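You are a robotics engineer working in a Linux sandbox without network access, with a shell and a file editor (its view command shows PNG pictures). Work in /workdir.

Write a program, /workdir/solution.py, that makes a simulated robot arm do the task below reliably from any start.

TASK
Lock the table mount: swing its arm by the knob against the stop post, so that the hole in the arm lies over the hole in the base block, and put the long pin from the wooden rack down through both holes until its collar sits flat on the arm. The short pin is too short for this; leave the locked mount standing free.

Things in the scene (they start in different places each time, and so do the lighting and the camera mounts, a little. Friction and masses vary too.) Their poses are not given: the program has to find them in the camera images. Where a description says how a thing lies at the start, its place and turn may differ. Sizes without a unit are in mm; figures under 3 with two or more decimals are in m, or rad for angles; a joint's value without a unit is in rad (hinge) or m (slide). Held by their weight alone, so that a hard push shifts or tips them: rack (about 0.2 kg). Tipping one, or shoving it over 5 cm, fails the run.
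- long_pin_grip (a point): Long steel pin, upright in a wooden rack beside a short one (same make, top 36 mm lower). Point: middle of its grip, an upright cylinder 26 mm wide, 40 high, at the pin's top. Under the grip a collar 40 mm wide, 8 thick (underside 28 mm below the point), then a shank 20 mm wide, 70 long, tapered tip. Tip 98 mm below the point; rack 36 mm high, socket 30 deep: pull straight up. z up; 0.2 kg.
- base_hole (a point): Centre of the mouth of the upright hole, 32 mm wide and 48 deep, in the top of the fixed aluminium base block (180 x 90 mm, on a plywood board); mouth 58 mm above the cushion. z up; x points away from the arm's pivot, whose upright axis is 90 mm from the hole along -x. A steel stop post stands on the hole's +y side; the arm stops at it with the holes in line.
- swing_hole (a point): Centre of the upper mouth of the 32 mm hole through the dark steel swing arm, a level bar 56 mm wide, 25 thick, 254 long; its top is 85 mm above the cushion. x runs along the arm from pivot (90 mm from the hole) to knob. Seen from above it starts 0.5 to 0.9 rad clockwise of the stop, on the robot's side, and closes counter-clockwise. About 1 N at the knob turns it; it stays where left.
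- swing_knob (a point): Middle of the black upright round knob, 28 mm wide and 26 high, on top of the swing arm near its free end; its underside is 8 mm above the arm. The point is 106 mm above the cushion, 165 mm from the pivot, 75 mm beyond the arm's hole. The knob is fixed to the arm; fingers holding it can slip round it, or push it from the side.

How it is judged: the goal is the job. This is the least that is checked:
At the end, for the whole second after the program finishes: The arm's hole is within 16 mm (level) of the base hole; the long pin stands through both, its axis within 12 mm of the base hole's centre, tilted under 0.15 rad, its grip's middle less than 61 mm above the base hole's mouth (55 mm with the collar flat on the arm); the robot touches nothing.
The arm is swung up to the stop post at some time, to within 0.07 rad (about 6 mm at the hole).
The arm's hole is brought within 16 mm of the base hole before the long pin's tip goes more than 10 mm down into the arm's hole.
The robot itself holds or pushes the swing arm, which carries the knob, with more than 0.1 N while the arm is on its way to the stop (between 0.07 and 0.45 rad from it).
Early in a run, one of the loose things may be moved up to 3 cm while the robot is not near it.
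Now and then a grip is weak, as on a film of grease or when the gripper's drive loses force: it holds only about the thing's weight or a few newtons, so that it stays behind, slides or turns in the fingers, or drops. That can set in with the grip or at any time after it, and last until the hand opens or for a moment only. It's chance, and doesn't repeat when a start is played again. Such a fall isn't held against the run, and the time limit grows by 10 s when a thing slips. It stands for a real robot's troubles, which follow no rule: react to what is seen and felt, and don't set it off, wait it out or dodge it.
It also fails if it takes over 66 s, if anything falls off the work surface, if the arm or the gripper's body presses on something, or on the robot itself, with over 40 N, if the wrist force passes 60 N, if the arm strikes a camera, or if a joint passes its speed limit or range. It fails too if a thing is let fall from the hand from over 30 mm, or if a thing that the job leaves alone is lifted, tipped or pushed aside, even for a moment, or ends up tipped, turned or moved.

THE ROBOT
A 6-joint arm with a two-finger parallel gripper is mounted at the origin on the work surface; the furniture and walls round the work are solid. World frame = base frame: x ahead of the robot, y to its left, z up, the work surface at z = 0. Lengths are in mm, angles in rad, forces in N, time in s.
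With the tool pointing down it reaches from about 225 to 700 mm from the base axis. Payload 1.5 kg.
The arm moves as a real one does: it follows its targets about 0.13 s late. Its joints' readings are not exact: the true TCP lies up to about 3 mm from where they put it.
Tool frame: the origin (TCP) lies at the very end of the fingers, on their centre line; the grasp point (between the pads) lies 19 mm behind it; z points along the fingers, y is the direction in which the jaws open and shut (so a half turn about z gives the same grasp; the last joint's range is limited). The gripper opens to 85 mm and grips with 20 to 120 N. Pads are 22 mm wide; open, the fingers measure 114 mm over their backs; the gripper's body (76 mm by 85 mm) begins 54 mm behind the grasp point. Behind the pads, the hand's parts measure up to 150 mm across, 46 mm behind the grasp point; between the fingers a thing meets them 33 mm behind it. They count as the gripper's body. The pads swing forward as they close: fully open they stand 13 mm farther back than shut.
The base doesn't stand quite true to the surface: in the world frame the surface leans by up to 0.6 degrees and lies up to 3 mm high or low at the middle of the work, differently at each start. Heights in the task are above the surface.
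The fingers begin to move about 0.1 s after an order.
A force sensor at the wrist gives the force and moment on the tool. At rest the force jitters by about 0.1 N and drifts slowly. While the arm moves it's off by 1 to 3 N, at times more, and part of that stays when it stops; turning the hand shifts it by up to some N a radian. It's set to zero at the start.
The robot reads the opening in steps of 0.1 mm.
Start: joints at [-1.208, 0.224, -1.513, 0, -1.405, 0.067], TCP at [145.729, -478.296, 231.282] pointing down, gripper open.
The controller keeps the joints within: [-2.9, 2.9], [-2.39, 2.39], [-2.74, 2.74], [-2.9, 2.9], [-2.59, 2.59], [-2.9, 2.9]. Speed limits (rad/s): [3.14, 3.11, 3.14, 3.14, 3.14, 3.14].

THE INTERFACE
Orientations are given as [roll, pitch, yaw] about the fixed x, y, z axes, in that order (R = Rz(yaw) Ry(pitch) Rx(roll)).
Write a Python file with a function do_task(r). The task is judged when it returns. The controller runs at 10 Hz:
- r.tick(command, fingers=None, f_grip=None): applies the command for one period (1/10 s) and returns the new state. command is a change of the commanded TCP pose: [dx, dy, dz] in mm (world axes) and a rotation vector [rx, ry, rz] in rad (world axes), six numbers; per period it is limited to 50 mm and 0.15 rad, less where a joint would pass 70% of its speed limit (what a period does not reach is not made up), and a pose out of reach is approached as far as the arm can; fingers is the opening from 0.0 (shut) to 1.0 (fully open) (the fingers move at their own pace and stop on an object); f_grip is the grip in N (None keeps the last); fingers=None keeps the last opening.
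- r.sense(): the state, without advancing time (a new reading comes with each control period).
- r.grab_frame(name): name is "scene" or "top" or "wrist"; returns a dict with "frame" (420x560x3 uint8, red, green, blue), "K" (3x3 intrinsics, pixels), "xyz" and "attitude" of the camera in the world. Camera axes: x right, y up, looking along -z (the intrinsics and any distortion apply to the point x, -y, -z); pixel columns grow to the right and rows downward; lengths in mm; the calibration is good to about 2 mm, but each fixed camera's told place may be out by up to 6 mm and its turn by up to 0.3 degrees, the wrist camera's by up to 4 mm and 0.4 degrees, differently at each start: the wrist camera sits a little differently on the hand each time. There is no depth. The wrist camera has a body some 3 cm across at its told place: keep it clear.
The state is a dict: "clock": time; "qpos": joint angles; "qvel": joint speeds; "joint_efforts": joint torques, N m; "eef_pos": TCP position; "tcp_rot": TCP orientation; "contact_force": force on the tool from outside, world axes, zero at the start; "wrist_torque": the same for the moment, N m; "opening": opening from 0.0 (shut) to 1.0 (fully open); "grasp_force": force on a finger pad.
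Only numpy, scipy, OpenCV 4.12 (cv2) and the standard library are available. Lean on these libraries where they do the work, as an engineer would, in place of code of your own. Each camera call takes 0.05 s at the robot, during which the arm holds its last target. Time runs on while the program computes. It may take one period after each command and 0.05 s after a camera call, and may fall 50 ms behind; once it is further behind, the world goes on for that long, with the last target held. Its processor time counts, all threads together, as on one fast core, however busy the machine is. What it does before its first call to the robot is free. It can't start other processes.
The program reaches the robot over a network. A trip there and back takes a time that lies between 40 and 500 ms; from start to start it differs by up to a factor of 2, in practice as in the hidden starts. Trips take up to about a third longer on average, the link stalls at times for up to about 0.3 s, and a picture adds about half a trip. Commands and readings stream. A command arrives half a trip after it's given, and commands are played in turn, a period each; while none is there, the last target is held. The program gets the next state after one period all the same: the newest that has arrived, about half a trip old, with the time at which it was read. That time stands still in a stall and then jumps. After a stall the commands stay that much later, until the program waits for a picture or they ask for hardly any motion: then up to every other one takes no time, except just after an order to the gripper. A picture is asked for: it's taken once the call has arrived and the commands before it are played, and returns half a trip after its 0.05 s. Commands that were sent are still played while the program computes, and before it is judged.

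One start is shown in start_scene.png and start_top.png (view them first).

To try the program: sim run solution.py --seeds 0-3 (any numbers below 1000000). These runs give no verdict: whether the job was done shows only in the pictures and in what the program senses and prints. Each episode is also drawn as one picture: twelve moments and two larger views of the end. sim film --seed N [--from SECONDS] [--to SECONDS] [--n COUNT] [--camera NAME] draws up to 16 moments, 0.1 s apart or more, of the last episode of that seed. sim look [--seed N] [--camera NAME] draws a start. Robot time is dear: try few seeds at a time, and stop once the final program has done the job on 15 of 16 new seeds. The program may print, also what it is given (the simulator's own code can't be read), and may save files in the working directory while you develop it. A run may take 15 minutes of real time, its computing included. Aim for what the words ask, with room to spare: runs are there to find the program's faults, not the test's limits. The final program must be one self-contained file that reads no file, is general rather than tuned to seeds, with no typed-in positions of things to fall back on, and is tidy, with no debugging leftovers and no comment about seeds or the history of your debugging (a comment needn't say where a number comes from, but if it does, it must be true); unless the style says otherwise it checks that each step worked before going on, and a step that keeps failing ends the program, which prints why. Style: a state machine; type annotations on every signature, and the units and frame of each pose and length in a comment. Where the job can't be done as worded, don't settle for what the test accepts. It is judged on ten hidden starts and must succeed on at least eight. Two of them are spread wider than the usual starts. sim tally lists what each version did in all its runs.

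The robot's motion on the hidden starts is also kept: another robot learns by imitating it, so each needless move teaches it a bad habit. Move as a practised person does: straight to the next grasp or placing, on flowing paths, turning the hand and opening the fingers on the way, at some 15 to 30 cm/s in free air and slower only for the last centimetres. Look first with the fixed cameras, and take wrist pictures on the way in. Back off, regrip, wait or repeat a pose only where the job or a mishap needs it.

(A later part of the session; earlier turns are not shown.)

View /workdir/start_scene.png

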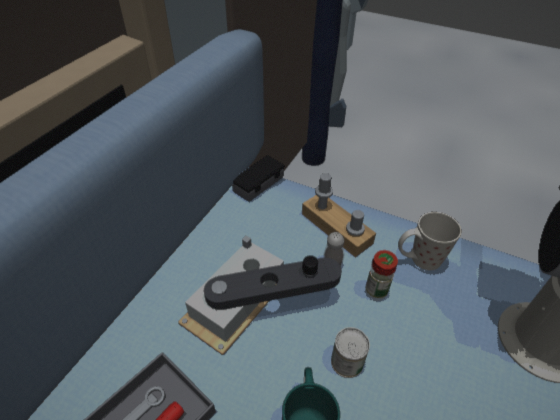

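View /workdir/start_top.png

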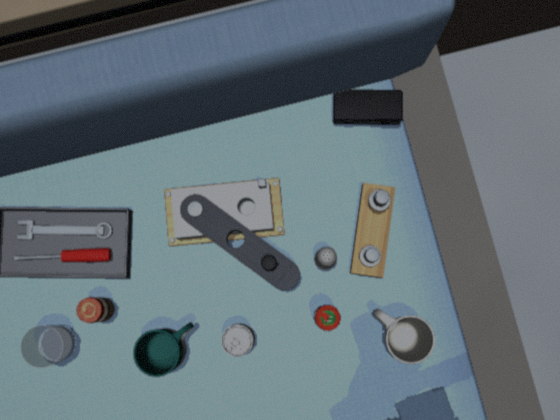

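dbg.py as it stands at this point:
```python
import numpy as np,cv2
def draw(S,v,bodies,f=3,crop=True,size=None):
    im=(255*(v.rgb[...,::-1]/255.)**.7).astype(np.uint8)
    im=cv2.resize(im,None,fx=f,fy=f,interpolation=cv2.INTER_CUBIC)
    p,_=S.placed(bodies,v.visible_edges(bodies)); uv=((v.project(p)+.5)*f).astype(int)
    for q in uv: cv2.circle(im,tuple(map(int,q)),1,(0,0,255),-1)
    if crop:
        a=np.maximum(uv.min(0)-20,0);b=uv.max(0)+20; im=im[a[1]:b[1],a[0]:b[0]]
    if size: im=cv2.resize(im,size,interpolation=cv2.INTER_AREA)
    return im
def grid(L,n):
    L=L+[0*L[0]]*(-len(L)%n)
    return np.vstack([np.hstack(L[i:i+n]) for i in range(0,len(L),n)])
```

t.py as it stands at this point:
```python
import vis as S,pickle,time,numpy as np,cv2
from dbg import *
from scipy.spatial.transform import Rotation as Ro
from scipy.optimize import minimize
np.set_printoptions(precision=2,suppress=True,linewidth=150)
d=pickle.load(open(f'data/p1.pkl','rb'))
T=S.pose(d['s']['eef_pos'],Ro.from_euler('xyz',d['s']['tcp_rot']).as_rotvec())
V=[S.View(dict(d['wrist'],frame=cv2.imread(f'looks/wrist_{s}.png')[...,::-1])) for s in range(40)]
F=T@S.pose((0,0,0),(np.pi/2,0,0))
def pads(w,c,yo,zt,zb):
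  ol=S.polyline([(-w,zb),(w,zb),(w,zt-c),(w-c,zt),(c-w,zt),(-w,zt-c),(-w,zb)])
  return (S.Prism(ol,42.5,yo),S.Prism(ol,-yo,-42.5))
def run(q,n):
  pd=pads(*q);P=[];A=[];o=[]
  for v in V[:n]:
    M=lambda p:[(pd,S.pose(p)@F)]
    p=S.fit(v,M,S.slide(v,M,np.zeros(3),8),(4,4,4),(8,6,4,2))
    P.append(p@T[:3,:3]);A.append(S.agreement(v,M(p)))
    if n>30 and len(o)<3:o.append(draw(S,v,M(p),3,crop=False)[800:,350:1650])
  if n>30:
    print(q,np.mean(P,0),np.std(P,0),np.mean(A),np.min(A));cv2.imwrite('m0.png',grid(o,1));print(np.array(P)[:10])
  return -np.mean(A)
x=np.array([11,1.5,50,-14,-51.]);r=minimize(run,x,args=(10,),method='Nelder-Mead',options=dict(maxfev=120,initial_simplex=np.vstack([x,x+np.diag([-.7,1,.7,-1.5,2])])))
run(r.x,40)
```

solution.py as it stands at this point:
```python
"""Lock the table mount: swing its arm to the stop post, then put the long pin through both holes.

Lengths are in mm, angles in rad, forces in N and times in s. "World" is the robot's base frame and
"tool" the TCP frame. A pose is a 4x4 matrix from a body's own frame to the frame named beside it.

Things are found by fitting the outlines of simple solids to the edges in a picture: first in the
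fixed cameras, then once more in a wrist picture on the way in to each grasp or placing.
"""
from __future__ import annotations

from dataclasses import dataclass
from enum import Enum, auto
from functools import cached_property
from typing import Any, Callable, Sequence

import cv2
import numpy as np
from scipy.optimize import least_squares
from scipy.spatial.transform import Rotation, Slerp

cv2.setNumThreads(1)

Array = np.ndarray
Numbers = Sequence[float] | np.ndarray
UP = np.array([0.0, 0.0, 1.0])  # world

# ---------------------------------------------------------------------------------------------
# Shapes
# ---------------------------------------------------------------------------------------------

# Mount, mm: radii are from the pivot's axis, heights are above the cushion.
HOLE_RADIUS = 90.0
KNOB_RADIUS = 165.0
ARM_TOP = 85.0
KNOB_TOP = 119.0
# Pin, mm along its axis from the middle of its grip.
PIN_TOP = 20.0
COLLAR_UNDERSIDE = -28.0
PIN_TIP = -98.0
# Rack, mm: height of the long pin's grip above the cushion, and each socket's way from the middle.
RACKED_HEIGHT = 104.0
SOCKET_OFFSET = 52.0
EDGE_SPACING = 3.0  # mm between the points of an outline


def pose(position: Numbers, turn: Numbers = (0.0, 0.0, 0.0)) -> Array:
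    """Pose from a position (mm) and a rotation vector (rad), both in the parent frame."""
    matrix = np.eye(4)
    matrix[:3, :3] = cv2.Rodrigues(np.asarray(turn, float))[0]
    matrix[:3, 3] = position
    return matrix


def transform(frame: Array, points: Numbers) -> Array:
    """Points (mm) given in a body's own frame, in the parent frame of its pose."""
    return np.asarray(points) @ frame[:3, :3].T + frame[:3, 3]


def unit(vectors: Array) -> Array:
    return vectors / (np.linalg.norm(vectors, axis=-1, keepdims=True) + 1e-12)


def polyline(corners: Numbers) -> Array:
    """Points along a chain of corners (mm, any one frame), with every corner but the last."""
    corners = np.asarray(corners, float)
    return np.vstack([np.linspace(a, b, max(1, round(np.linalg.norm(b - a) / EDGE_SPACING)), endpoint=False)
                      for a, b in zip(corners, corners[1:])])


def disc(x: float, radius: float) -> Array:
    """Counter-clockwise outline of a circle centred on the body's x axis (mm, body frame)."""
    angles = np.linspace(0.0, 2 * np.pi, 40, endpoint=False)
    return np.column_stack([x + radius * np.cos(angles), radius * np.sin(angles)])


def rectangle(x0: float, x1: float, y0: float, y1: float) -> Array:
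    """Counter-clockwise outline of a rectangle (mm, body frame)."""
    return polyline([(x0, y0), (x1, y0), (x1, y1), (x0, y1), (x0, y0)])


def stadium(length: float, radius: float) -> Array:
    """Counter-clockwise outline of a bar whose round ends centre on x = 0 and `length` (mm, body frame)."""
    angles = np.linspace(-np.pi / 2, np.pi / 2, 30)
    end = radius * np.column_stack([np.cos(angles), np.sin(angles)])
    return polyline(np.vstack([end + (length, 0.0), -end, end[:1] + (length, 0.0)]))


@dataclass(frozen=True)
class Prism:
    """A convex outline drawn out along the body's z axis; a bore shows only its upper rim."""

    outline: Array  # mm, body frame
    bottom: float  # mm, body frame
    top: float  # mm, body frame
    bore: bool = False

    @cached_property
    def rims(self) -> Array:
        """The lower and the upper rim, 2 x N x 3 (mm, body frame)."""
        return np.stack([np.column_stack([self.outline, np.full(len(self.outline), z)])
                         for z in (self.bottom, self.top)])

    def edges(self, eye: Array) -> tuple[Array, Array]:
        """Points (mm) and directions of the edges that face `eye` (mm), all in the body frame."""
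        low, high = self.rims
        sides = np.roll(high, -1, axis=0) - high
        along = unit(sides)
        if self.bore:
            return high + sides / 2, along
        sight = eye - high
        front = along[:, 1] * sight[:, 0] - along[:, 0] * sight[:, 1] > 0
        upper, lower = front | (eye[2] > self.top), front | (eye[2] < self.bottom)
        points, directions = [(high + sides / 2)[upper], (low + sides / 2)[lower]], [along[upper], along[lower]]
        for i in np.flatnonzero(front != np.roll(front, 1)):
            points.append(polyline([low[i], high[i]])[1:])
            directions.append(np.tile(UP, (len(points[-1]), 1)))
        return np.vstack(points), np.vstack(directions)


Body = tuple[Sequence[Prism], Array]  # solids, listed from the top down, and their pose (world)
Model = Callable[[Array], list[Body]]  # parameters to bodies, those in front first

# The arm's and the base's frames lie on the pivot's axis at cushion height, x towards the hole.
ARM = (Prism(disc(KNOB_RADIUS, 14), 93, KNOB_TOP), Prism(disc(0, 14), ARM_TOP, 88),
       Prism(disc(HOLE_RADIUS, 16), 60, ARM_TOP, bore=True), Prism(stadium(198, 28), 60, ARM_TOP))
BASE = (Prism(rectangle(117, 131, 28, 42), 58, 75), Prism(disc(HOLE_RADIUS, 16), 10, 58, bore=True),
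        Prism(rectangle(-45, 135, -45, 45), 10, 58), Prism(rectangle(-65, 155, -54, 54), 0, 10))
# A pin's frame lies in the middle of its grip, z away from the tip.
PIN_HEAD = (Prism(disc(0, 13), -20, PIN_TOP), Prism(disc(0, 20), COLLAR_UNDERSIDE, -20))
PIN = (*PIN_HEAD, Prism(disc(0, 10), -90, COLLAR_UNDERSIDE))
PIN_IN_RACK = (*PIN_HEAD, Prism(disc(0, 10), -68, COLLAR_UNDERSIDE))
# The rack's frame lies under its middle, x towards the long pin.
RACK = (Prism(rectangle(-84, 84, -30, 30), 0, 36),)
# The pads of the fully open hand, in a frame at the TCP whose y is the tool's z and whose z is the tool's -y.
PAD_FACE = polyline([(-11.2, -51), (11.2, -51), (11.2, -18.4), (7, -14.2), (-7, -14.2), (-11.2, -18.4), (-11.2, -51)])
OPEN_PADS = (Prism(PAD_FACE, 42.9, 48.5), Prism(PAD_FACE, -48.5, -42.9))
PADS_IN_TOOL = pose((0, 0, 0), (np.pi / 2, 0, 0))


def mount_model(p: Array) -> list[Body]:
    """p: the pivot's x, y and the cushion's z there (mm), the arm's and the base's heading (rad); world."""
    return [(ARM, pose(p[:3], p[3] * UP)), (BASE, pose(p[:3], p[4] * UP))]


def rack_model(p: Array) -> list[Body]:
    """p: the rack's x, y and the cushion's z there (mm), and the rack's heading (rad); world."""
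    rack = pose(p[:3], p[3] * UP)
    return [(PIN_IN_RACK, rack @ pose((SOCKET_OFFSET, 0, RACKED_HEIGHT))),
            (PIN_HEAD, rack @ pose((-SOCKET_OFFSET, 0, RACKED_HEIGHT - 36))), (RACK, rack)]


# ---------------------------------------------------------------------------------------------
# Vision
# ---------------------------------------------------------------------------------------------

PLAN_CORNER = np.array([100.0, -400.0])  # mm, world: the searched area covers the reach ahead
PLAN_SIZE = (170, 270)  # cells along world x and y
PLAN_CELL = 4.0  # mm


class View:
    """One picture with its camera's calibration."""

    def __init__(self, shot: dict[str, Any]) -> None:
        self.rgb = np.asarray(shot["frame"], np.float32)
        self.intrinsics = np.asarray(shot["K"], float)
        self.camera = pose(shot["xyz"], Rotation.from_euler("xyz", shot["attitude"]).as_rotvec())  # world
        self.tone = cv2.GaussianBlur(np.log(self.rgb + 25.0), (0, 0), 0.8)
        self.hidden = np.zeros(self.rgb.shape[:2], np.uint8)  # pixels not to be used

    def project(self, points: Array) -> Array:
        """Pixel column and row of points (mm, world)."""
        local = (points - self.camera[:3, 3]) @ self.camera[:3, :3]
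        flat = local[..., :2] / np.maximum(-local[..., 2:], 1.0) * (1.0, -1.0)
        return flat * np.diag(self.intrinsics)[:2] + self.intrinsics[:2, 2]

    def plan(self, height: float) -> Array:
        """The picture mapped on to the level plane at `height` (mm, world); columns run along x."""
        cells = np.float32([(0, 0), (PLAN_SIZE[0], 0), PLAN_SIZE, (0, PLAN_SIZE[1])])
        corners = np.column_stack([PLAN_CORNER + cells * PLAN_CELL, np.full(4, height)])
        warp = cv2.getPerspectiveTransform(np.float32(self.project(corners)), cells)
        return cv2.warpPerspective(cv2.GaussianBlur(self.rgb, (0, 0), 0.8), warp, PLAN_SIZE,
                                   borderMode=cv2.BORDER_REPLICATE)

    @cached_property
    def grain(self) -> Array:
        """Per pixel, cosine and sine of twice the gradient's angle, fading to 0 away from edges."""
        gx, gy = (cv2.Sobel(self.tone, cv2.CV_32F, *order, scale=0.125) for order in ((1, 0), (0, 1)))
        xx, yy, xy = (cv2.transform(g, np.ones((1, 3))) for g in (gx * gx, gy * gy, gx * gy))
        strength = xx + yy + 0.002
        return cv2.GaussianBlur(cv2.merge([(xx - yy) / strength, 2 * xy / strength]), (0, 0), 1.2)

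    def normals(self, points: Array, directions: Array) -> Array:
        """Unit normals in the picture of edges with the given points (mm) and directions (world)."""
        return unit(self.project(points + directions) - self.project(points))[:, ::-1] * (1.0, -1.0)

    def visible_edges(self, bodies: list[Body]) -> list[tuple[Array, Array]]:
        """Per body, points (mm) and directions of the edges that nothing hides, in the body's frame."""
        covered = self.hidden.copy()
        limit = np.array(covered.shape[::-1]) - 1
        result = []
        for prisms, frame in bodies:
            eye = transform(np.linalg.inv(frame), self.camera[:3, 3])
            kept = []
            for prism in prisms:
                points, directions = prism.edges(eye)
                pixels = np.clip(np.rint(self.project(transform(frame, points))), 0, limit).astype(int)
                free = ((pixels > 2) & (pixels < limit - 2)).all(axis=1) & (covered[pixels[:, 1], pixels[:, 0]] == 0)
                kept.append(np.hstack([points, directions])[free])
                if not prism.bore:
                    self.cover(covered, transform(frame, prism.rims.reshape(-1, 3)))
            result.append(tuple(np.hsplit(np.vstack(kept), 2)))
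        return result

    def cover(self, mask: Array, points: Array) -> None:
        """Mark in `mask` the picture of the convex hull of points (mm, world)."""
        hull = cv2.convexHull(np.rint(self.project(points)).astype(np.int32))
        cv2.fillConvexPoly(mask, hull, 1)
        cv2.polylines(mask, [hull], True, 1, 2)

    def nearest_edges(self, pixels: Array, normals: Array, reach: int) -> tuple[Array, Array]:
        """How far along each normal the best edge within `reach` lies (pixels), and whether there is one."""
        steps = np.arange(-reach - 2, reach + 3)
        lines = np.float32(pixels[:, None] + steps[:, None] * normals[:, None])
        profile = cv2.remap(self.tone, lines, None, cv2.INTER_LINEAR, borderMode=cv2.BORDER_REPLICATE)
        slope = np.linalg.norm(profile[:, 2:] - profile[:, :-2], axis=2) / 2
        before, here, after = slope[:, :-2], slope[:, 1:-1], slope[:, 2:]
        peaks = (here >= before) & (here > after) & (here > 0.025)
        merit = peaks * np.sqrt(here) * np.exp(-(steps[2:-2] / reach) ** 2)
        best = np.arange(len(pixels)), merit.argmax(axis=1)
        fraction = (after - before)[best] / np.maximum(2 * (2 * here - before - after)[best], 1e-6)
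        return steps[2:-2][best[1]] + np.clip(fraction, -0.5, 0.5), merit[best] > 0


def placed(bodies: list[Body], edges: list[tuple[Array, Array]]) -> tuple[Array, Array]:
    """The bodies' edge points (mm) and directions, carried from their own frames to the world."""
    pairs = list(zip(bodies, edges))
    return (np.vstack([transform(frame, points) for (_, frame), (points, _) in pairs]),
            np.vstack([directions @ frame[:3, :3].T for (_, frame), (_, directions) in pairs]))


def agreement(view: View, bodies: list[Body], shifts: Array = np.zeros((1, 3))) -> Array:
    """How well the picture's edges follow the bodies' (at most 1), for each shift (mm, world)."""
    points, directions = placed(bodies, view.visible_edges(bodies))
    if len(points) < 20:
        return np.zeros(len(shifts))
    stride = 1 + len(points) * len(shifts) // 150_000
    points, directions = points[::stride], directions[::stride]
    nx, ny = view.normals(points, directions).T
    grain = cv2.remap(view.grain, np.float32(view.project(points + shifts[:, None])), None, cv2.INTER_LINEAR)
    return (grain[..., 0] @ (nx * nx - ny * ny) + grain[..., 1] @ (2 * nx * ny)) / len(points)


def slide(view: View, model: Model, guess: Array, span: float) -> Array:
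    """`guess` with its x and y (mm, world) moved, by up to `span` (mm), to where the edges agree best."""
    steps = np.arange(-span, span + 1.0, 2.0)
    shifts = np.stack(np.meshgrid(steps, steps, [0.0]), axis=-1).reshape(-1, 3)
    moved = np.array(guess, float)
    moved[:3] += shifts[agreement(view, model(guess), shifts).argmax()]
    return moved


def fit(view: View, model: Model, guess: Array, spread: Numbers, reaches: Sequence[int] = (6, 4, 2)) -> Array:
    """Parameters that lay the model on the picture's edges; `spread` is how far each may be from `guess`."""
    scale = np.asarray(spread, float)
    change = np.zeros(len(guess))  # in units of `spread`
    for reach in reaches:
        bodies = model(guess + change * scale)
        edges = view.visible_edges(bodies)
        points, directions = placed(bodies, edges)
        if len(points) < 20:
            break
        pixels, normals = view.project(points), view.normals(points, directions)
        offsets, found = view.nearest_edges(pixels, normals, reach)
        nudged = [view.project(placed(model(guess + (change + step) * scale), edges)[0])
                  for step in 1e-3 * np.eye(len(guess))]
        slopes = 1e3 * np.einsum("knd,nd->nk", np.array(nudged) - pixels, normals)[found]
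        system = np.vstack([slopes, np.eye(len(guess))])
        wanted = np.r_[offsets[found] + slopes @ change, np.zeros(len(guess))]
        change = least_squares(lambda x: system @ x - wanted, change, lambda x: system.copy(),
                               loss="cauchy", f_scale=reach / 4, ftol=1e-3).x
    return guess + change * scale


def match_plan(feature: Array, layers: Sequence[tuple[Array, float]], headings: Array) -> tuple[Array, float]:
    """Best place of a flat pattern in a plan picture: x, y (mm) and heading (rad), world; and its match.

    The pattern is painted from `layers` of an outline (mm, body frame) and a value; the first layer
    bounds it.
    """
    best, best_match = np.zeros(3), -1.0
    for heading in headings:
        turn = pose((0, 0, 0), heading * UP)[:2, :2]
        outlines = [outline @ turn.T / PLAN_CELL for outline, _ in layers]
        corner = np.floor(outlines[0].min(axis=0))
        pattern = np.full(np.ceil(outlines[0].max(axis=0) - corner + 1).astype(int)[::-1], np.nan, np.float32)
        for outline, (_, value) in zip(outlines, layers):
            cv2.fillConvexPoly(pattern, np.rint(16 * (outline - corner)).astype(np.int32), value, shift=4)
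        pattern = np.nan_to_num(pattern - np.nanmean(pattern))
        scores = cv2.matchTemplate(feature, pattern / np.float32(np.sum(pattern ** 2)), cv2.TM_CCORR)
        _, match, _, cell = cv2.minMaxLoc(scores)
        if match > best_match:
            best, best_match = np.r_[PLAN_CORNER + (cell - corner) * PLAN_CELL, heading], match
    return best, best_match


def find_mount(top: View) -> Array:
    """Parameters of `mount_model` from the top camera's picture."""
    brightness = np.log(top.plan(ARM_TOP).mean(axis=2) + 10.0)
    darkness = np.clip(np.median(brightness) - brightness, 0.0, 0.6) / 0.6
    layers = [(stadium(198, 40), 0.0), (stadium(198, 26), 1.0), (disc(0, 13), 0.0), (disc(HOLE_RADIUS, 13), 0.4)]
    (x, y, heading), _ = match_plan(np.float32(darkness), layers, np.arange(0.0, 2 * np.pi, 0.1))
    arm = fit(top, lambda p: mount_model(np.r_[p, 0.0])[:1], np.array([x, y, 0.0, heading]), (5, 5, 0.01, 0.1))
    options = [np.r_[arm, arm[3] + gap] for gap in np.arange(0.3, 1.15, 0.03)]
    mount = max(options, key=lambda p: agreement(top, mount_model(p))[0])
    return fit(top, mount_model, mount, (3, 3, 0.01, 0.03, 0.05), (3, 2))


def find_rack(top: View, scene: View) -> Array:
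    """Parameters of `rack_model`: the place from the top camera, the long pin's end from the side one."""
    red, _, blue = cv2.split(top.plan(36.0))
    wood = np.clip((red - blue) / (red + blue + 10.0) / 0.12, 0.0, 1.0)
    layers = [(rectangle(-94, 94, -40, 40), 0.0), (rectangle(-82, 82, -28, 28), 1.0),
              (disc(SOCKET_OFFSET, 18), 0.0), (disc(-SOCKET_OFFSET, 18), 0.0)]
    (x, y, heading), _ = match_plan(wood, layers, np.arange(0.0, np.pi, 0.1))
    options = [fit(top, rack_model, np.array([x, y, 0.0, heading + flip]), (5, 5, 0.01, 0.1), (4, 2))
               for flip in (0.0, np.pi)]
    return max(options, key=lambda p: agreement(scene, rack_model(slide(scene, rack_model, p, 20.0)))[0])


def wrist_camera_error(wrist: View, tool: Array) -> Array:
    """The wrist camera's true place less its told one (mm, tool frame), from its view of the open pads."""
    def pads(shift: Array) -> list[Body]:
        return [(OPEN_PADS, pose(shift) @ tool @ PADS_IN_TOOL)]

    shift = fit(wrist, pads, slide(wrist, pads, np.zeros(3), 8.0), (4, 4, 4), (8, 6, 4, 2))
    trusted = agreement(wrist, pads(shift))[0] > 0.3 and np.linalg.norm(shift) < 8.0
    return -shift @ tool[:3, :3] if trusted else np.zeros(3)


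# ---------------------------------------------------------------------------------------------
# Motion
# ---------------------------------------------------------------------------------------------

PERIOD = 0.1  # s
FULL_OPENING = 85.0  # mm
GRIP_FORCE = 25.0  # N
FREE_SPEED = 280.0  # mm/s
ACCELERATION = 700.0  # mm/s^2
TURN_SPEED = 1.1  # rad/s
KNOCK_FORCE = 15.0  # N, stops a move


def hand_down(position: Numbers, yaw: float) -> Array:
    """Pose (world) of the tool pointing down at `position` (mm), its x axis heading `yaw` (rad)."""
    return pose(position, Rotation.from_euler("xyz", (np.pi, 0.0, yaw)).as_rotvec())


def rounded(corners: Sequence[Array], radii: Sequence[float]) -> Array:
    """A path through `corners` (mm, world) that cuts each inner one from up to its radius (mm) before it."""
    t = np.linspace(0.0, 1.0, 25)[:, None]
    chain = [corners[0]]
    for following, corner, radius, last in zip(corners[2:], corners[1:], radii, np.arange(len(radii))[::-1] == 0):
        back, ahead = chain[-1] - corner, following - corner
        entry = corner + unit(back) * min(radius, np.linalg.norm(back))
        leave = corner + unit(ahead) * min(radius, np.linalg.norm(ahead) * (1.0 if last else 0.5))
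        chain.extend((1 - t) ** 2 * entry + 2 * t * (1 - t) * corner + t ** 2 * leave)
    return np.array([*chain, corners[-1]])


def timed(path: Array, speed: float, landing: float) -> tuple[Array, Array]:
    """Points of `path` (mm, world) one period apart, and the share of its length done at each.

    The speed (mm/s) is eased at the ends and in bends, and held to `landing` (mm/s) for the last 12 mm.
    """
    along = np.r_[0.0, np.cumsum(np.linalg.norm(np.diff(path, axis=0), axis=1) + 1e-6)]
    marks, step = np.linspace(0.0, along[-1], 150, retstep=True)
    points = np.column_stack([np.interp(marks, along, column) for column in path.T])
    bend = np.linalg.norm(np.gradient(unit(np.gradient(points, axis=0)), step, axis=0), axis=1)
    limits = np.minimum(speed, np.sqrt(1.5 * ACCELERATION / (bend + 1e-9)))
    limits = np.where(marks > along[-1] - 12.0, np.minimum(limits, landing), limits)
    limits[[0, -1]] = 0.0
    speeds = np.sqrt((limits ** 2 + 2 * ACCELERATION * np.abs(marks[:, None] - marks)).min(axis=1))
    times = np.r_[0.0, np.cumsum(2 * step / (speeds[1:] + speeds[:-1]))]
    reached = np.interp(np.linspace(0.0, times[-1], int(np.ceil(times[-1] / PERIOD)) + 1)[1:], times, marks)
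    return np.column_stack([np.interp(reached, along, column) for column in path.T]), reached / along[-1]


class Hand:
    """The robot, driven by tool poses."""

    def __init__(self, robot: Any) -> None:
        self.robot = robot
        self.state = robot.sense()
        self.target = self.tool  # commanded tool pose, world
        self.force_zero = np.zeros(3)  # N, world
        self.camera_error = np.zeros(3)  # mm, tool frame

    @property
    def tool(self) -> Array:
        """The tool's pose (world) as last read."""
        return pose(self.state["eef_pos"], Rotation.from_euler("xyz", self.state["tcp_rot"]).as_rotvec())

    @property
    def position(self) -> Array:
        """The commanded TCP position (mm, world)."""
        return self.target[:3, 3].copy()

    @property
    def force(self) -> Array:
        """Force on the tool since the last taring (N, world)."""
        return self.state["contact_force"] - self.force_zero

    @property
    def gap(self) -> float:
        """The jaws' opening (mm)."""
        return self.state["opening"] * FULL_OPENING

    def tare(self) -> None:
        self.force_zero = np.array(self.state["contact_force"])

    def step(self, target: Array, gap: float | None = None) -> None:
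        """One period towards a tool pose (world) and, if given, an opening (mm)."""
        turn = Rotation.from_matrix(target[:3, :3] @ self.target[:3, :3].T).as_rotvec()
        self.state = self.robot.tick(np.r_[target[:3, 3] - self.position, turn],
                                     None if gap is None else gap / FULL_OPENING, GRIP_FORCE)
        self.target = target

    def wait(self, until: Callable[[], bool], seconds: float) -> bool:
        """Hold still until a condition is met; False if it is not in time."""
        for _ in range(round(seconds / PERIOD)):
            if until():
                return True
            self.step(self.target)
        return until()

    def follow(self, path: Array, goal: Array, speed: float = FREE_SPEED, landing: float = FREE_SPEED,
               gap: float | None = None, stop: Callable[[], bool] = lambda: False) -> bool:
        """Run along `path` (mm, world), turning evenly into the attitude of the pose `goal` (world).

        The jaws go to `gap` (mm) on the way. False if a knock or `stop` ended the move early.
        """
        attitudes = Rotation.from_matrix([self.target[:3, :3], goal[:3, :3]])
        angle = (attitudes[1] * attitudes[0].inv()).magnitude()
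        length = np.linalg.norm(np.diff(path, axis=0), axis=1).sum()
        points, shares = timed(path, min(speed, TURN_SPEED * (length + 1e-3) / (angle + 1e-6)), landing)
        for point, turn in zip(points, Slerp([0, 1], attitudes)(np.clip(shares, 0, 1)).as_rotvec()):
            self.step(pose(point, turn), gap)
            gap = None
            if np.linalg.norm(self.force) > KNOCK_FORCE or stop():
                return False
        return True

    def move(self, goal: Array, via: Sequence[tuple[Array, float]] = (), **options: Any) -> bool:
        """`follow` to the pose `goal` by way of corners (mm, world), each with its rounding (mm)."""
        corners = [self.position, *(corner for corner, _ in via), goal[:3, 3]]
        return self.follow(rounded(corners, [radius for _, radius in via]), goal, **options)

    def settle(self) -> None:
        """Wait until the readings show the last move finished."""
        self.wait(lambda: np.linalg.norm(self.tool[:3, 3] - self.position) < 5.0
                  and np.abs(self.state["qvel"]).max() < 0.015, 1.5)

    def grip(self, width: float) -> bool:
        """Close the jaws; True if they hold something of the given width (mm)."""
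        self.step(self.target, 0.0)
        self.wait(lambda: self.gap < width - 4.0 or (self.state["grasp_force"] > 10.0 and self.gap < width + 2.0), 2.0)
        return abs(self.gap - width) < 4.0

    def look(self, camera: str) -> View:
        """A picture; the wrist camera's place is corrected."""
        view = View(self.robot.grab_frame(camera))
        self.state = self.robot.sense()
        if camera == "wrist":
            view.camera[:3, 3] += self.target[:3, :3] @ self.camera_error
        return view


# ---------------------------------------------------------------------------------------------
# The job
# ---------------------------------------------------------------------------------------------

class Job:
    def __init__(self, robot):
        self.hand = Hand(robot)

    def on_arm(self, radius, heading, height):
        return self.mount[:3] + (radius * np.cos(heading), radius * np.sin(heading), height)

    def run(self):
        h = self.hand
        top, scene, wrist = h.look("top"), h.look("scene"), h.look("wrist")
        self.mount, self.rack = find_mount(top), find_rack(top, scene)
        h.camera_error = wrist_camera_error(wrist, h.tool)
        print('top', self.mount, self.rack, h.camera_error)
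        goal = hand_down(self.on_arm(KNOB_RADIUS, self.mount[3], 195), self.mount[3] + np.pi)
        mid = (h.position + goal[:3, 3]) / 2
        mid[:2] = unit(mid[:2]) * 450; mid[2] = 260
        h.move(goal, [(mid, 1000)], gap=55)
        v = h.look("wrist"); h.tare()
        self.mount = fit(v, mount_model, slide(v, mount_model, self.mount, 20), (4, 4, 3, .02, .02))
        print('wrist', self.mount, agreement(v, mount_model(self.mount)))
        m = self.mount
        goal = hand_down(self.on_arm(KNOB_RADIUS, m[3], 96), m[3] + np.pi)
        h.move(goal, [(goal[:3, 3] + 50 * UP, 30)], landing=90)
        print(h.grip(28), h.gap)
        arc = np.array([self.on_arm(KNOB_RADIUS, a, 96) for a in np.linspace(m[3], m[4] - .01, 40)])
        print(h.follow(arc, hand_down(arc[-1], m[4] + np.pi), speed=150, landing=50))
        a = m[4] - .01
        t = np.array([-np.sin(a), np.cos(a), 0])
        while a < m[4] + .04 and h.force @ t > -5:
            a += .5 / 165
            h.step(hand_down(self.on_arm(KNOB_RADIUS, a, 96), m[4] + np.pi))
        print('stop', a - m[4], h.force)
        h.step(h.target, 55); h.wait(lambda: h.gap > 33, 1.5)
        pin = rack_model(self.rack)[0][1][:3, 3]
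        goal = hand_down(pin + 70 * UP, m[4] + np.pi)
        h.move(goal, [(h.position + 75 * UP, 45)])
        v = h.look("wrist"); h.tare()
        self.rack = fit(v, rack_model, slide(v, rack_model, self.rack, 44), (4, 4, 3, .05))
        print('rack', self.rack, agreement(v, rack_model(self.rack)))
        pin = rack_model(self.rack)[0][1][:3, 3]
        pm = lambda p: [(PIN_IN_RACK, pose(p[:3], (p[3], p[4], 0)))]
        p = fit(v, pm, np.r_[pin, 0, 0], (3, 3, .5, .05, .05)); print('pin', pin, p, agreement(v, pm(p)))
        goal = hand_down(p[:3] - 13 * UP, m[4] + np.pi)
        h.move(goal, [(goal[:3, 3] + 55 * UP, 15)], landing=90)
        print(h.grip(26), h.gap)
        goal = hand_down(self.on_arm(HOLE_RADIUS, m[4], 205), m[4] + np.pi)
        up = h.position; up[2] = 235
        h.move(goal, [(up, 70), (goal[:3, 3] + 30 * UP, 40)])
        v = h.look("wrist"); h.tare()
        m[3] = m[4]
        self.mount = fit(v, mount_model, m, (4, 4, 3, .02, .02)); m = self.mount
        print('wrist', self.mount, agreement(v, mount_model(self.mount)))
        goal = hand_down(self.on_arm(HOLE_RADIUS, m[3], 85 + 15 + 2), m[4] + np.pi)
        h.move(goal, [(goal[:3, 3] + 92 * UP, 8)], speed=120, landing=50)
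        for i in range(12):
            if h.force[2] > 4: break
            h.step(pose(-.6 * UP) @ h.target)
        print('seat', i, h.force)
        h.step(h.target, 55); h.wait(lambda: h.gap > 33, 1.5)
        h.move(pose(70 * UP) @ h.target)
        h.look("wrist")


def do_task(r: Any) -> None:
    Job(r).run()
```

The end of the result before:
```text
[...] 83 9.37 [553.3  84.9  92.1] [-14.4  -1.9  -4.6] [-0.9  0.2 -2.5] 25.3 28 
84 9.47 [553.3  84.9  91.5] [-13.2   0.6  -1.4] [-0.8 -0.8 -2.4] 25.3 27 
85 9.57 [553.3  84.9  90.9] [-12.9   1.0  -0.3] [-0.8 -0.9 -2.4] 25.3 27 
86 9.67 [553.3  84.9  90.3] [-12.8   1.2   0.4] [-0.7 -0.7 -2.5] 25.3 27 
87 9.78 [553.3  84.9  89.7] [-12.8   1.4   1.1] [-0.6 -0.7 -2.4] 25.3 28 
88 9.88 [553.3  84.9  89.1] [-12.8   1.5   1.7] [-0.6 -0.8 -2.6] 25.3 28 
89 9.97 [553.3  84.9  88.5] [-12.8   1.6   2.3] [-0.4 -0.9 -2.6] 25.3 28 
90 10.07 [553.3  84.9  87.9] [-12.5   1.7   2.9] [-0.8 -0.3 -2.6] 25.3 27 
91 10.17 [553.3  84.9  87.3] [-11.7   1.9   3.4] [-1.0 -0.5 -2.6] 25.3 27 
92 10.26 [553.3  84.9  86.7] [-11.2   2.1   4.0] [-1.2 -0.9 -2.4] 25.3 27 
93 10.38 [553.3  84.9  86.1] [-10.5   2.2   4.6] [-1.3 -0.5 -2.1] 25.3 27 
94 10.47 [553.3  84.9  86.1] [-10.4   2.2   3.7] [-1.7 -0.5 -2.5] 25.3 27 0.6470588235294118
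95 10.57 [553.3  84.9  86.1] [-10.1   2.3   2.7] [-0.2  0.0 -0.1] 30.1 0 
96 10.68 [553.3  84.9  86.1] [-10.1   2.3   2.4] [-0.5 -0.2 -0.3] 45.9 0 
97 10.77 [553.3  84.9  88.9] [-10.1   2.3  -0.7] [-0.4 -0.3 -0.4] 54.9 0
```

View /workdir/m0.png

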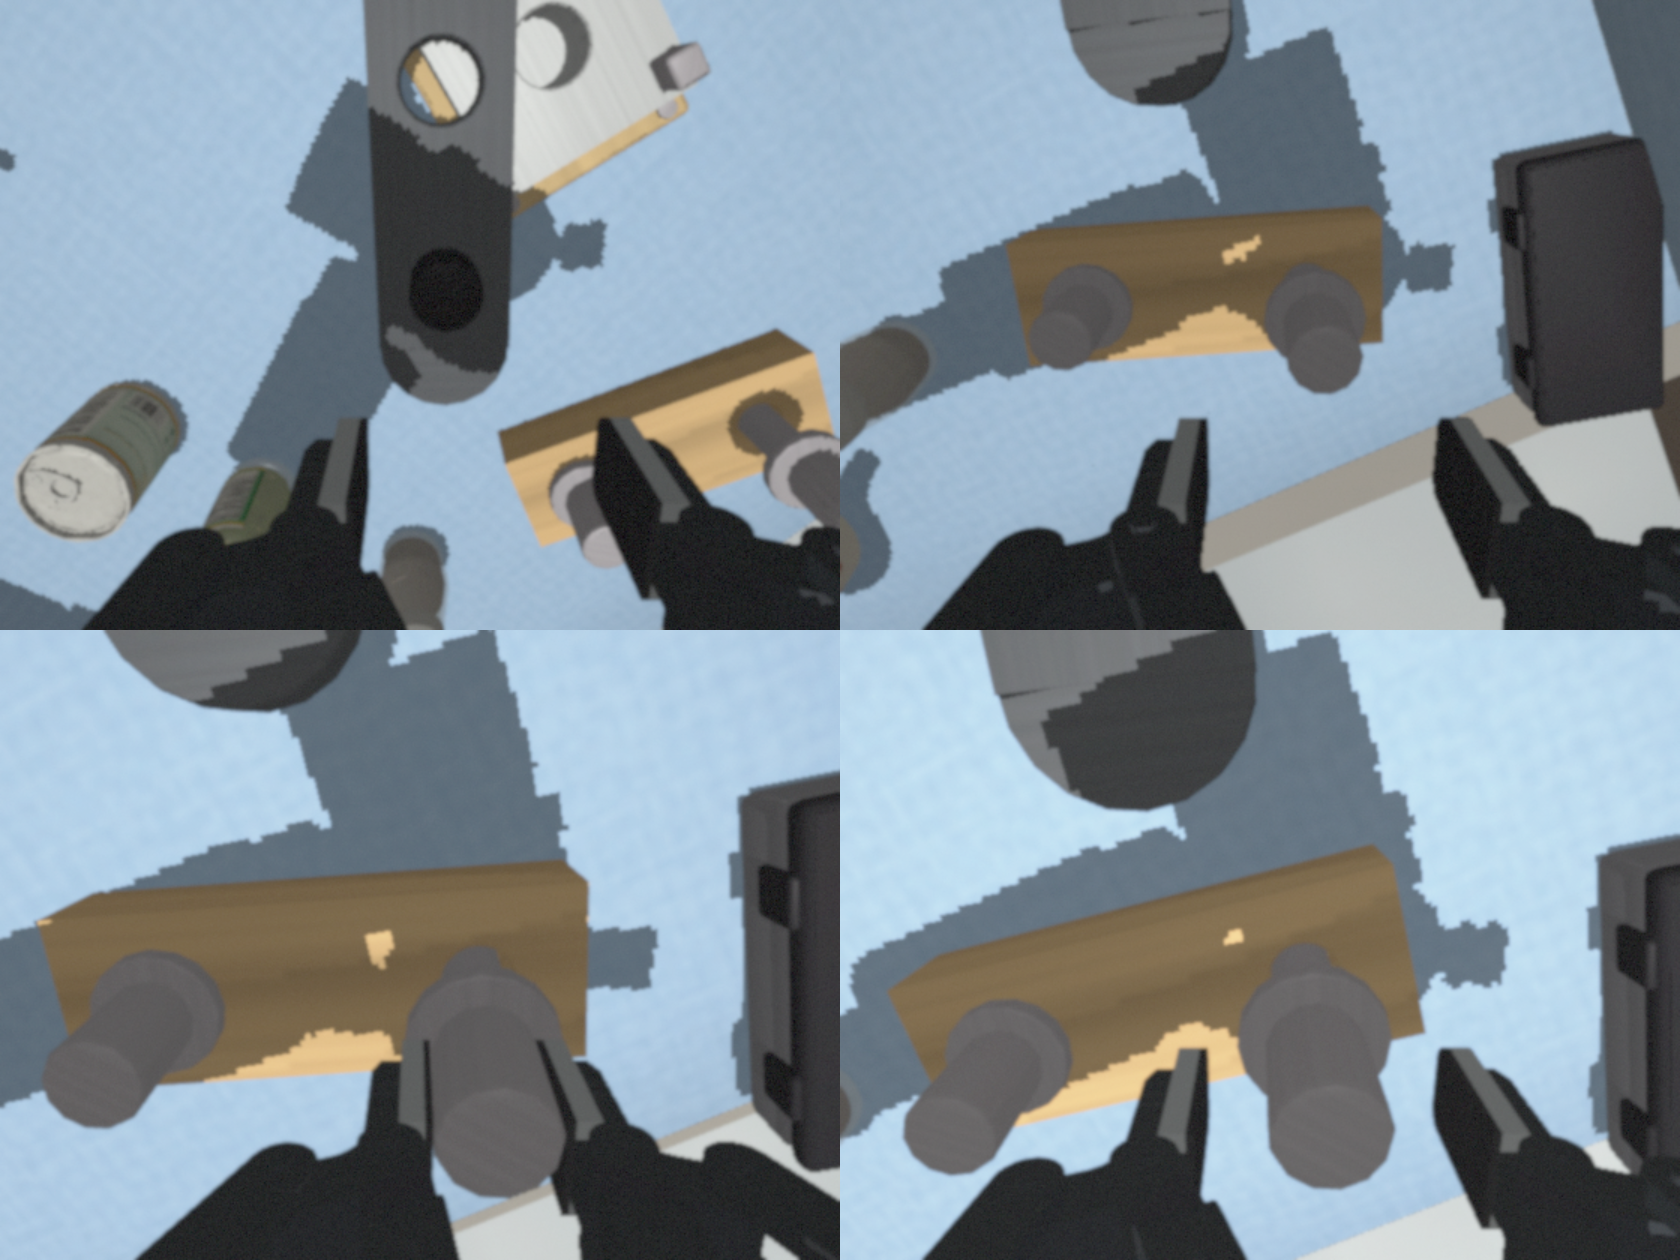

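```bash
cd /workdir; python3 - <<'E'
s=open('vis.py').read()
a=s.index("        system = np.vstack([slopes");b=s.index("    return guess + change * scale")
s=s[:a]+'''        wanted, blur = offsets[found] + slopes @ change, reach / 4
        change = least_squares(lambda x: np.r_[blur * np.arcsinh((slopes @ x - wanted) / blur) * EDGE_WEIGHT, x],
                               change, method="lm", ftol=1e-4).x
'''+s[b:]
s=s.replace("PLAN_CELL = 4.0  # mm\n","PLAN_CELL = 4.0  # mm\nEDGE_WEIGHT = 0.5  # per pixel; neighbouring edge points do not err independently\n")
s=s.replace("blur * np.arcsinh((slopes @ x - wanted) / blur) * EDGE_WEIGHT","EDGE_WEIGHT * blur * np.arctan((slopes @ x - wanted) / blur)")
open('vis.py','w').write(s)
E
cat vis.py mot.py > solution.py
cat > t.py <<'E'
import solution as S,pickle,time,numpy as np,cv2
from solution import *
from dbg import *
np.set_printoptions(precision=2,suppress=True,linewidth=150)
log,pics=pickle.load(open('data/r49345.pkl','rb'))
V=[View(p[2]) for p in pics]
m=np.array([533.9,382.6,-2.5,4.206,4.749]);k=np.array([506.6,72.4,-1.5,6.156])
m=fit(V[3],mount_model,m,(4,4,3,.02,.02));k3=fit(V[3],rack_model,k,(4,4,3,.05));k=fit(V[4],rack_model,k,(4,4,3,.05));print(m,k3,k)
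cv2.imwrite('m0.png',np.vstack([draw(S,V[3],mount_model(m)+rack_model(k3),3,crop=False)[:1150],draw(S,V[4],rack_model(k),3,crop=False)[350:850]]))
E
python3 t.py
```

View /workdir/m0.png

```text
[534.56 382.74  -2.02   4.21   4.76] [504.98  72.2   -2.61   6.15] [507.32  73.49  -0.31   6.16]
```

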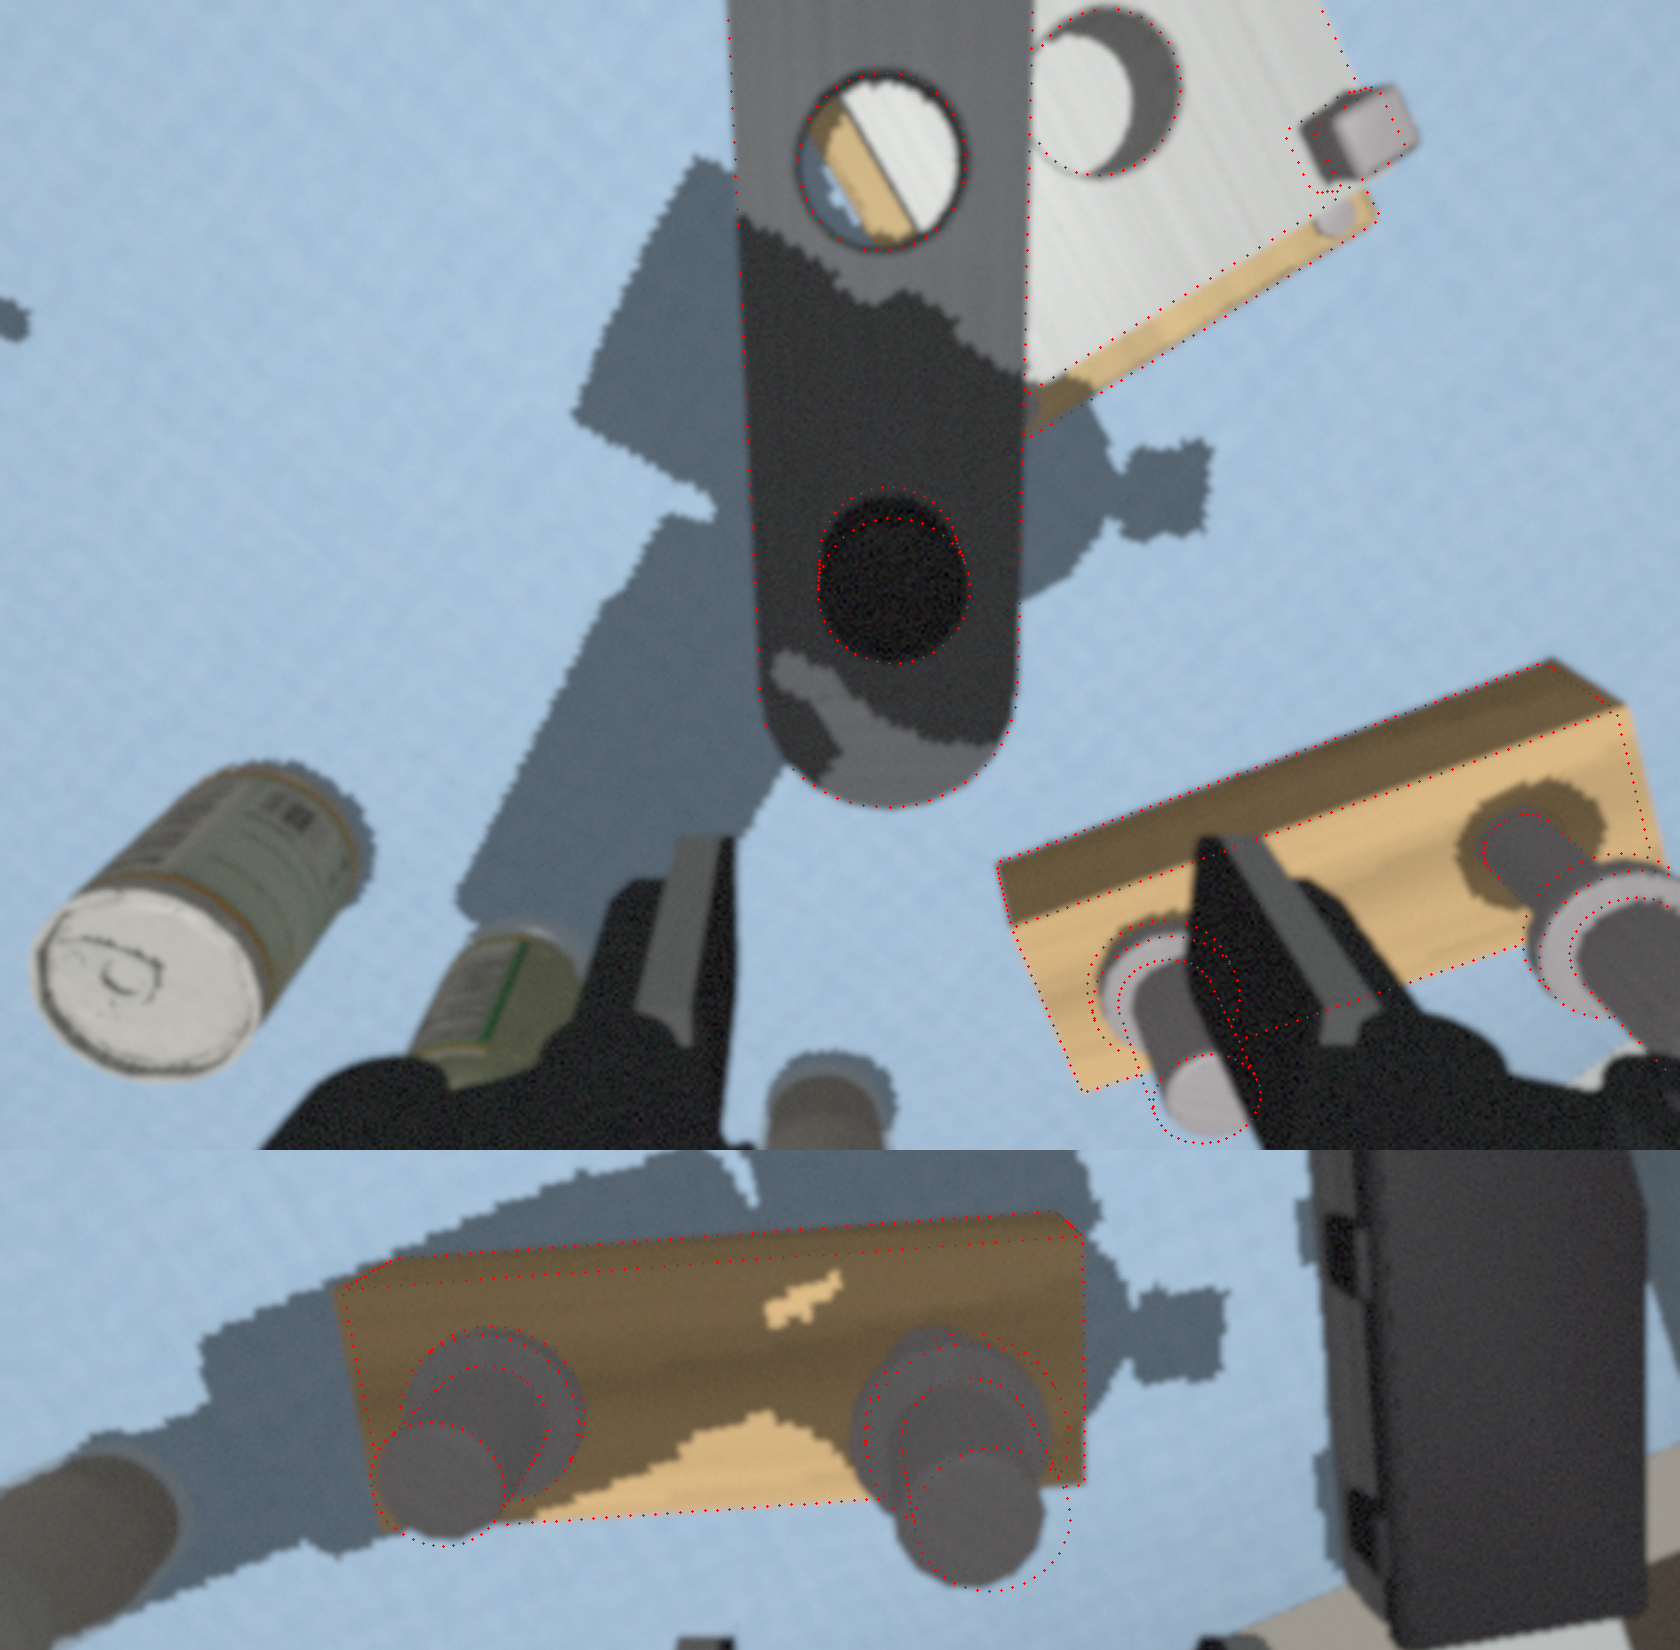

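```bash
cd /workdir; cat > t.py <<'E'
import solution as S,pickle,time,numpy as np,cv2
from solution import *
from dbg import *
np.set_printoptions(precision=2,suppress=True,linewidth=150)
log,pics=pickle.load(open('data/r49345.pkl','rb'))
V=[View(p[2]) for p in pics]
m=np.array([533.9,382.6,-2.5,4.206,4.749]);k=np.array([506.6,72.4,-1.5,6.156])
def rm(p):
    rack = pose(p[:3], p[3] * UP)
    return [(PIN_IN_RACK, rack @ pose((p[4], 0, 104))),(PIN_HEAD, rack @ pose((-p[4], 0, p[7]))), (RACK, rack@np.diag([p[5]/84,p[6]/30,1,1]))]
def mm(p):
    b=pose(p[:3],p[4]*UP)
    return [(ARM,pose(p[:3],p[3]*UP)),(BASE[:1],b@pose((p[5],p[6],0))@pose((0,0,58))@np.diag([1,1,p[7]/17,1])@pose((0,0,-58))),(BASE[1:2],b),(BASE[2:3],b@pose((p[8],0,0))),(BASE[3:],b@pose((p[9],0,0))@np.diag([1,p[10]/54,1,1]))]
for i in(0,1,3,4):
    v=V[i];g=np.r_[k,50,85,30,68]
    q=fit(v,rm,slide(v,rm,g,14),(4,4,3,.05,3,3,2,2),(6,4,3,2,2));print(i,q,agreement(v,rm(q)))
for i in(0,1,3):
    v=V[i];g=np.r_[m,-2,1,20,1,0,54]
    p=fit(v,mm,slide(v,mm,g,14),(4,4,3,.02,.02,3,3,4,2,2,2),(6,4,3,2,2));print(i,p,agreement(v,mm(p)))
cv2.imwrite('m0.png',np.vstack([draw(S,V[3],mm(p),3,crop=False)[:500],draw(S,V[4],rm(q),3,crop=False)[350:850]]))
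E
python3 t.py
```

View /workdir/m0.png

```text
0 [506.37  69.25  -1.56   6.15  50.05  85.1   30.1   68.25] [0.68]
1 [507.52  75.61  -1.56   6.15  50.23  84.92  29.81  67.23] [0.62]
3 [506.52  72.21  -2.24   6.15  50.29  85.53  29.96  67.44] [0.59]
4 [505.67  73.06  -2.86   6.15  50.61  85.99  30.23  69.41] [0.52]
0 [534.82 377.49  -1.41   4.2    4.75  -0.82   2.26  20.42  -0.76   0.33  54.67] [0.72]
1 [537.91 383.39  -2.95   4.2    4.75  -0.5    1.9   21.01   0.2   -0.2   54.48] [0.7]
3 [535.04 383.23  -1.14   4.21   4.75   0.5    2.86  18.83   1.11  -0.07  54.07] [0.75]
```

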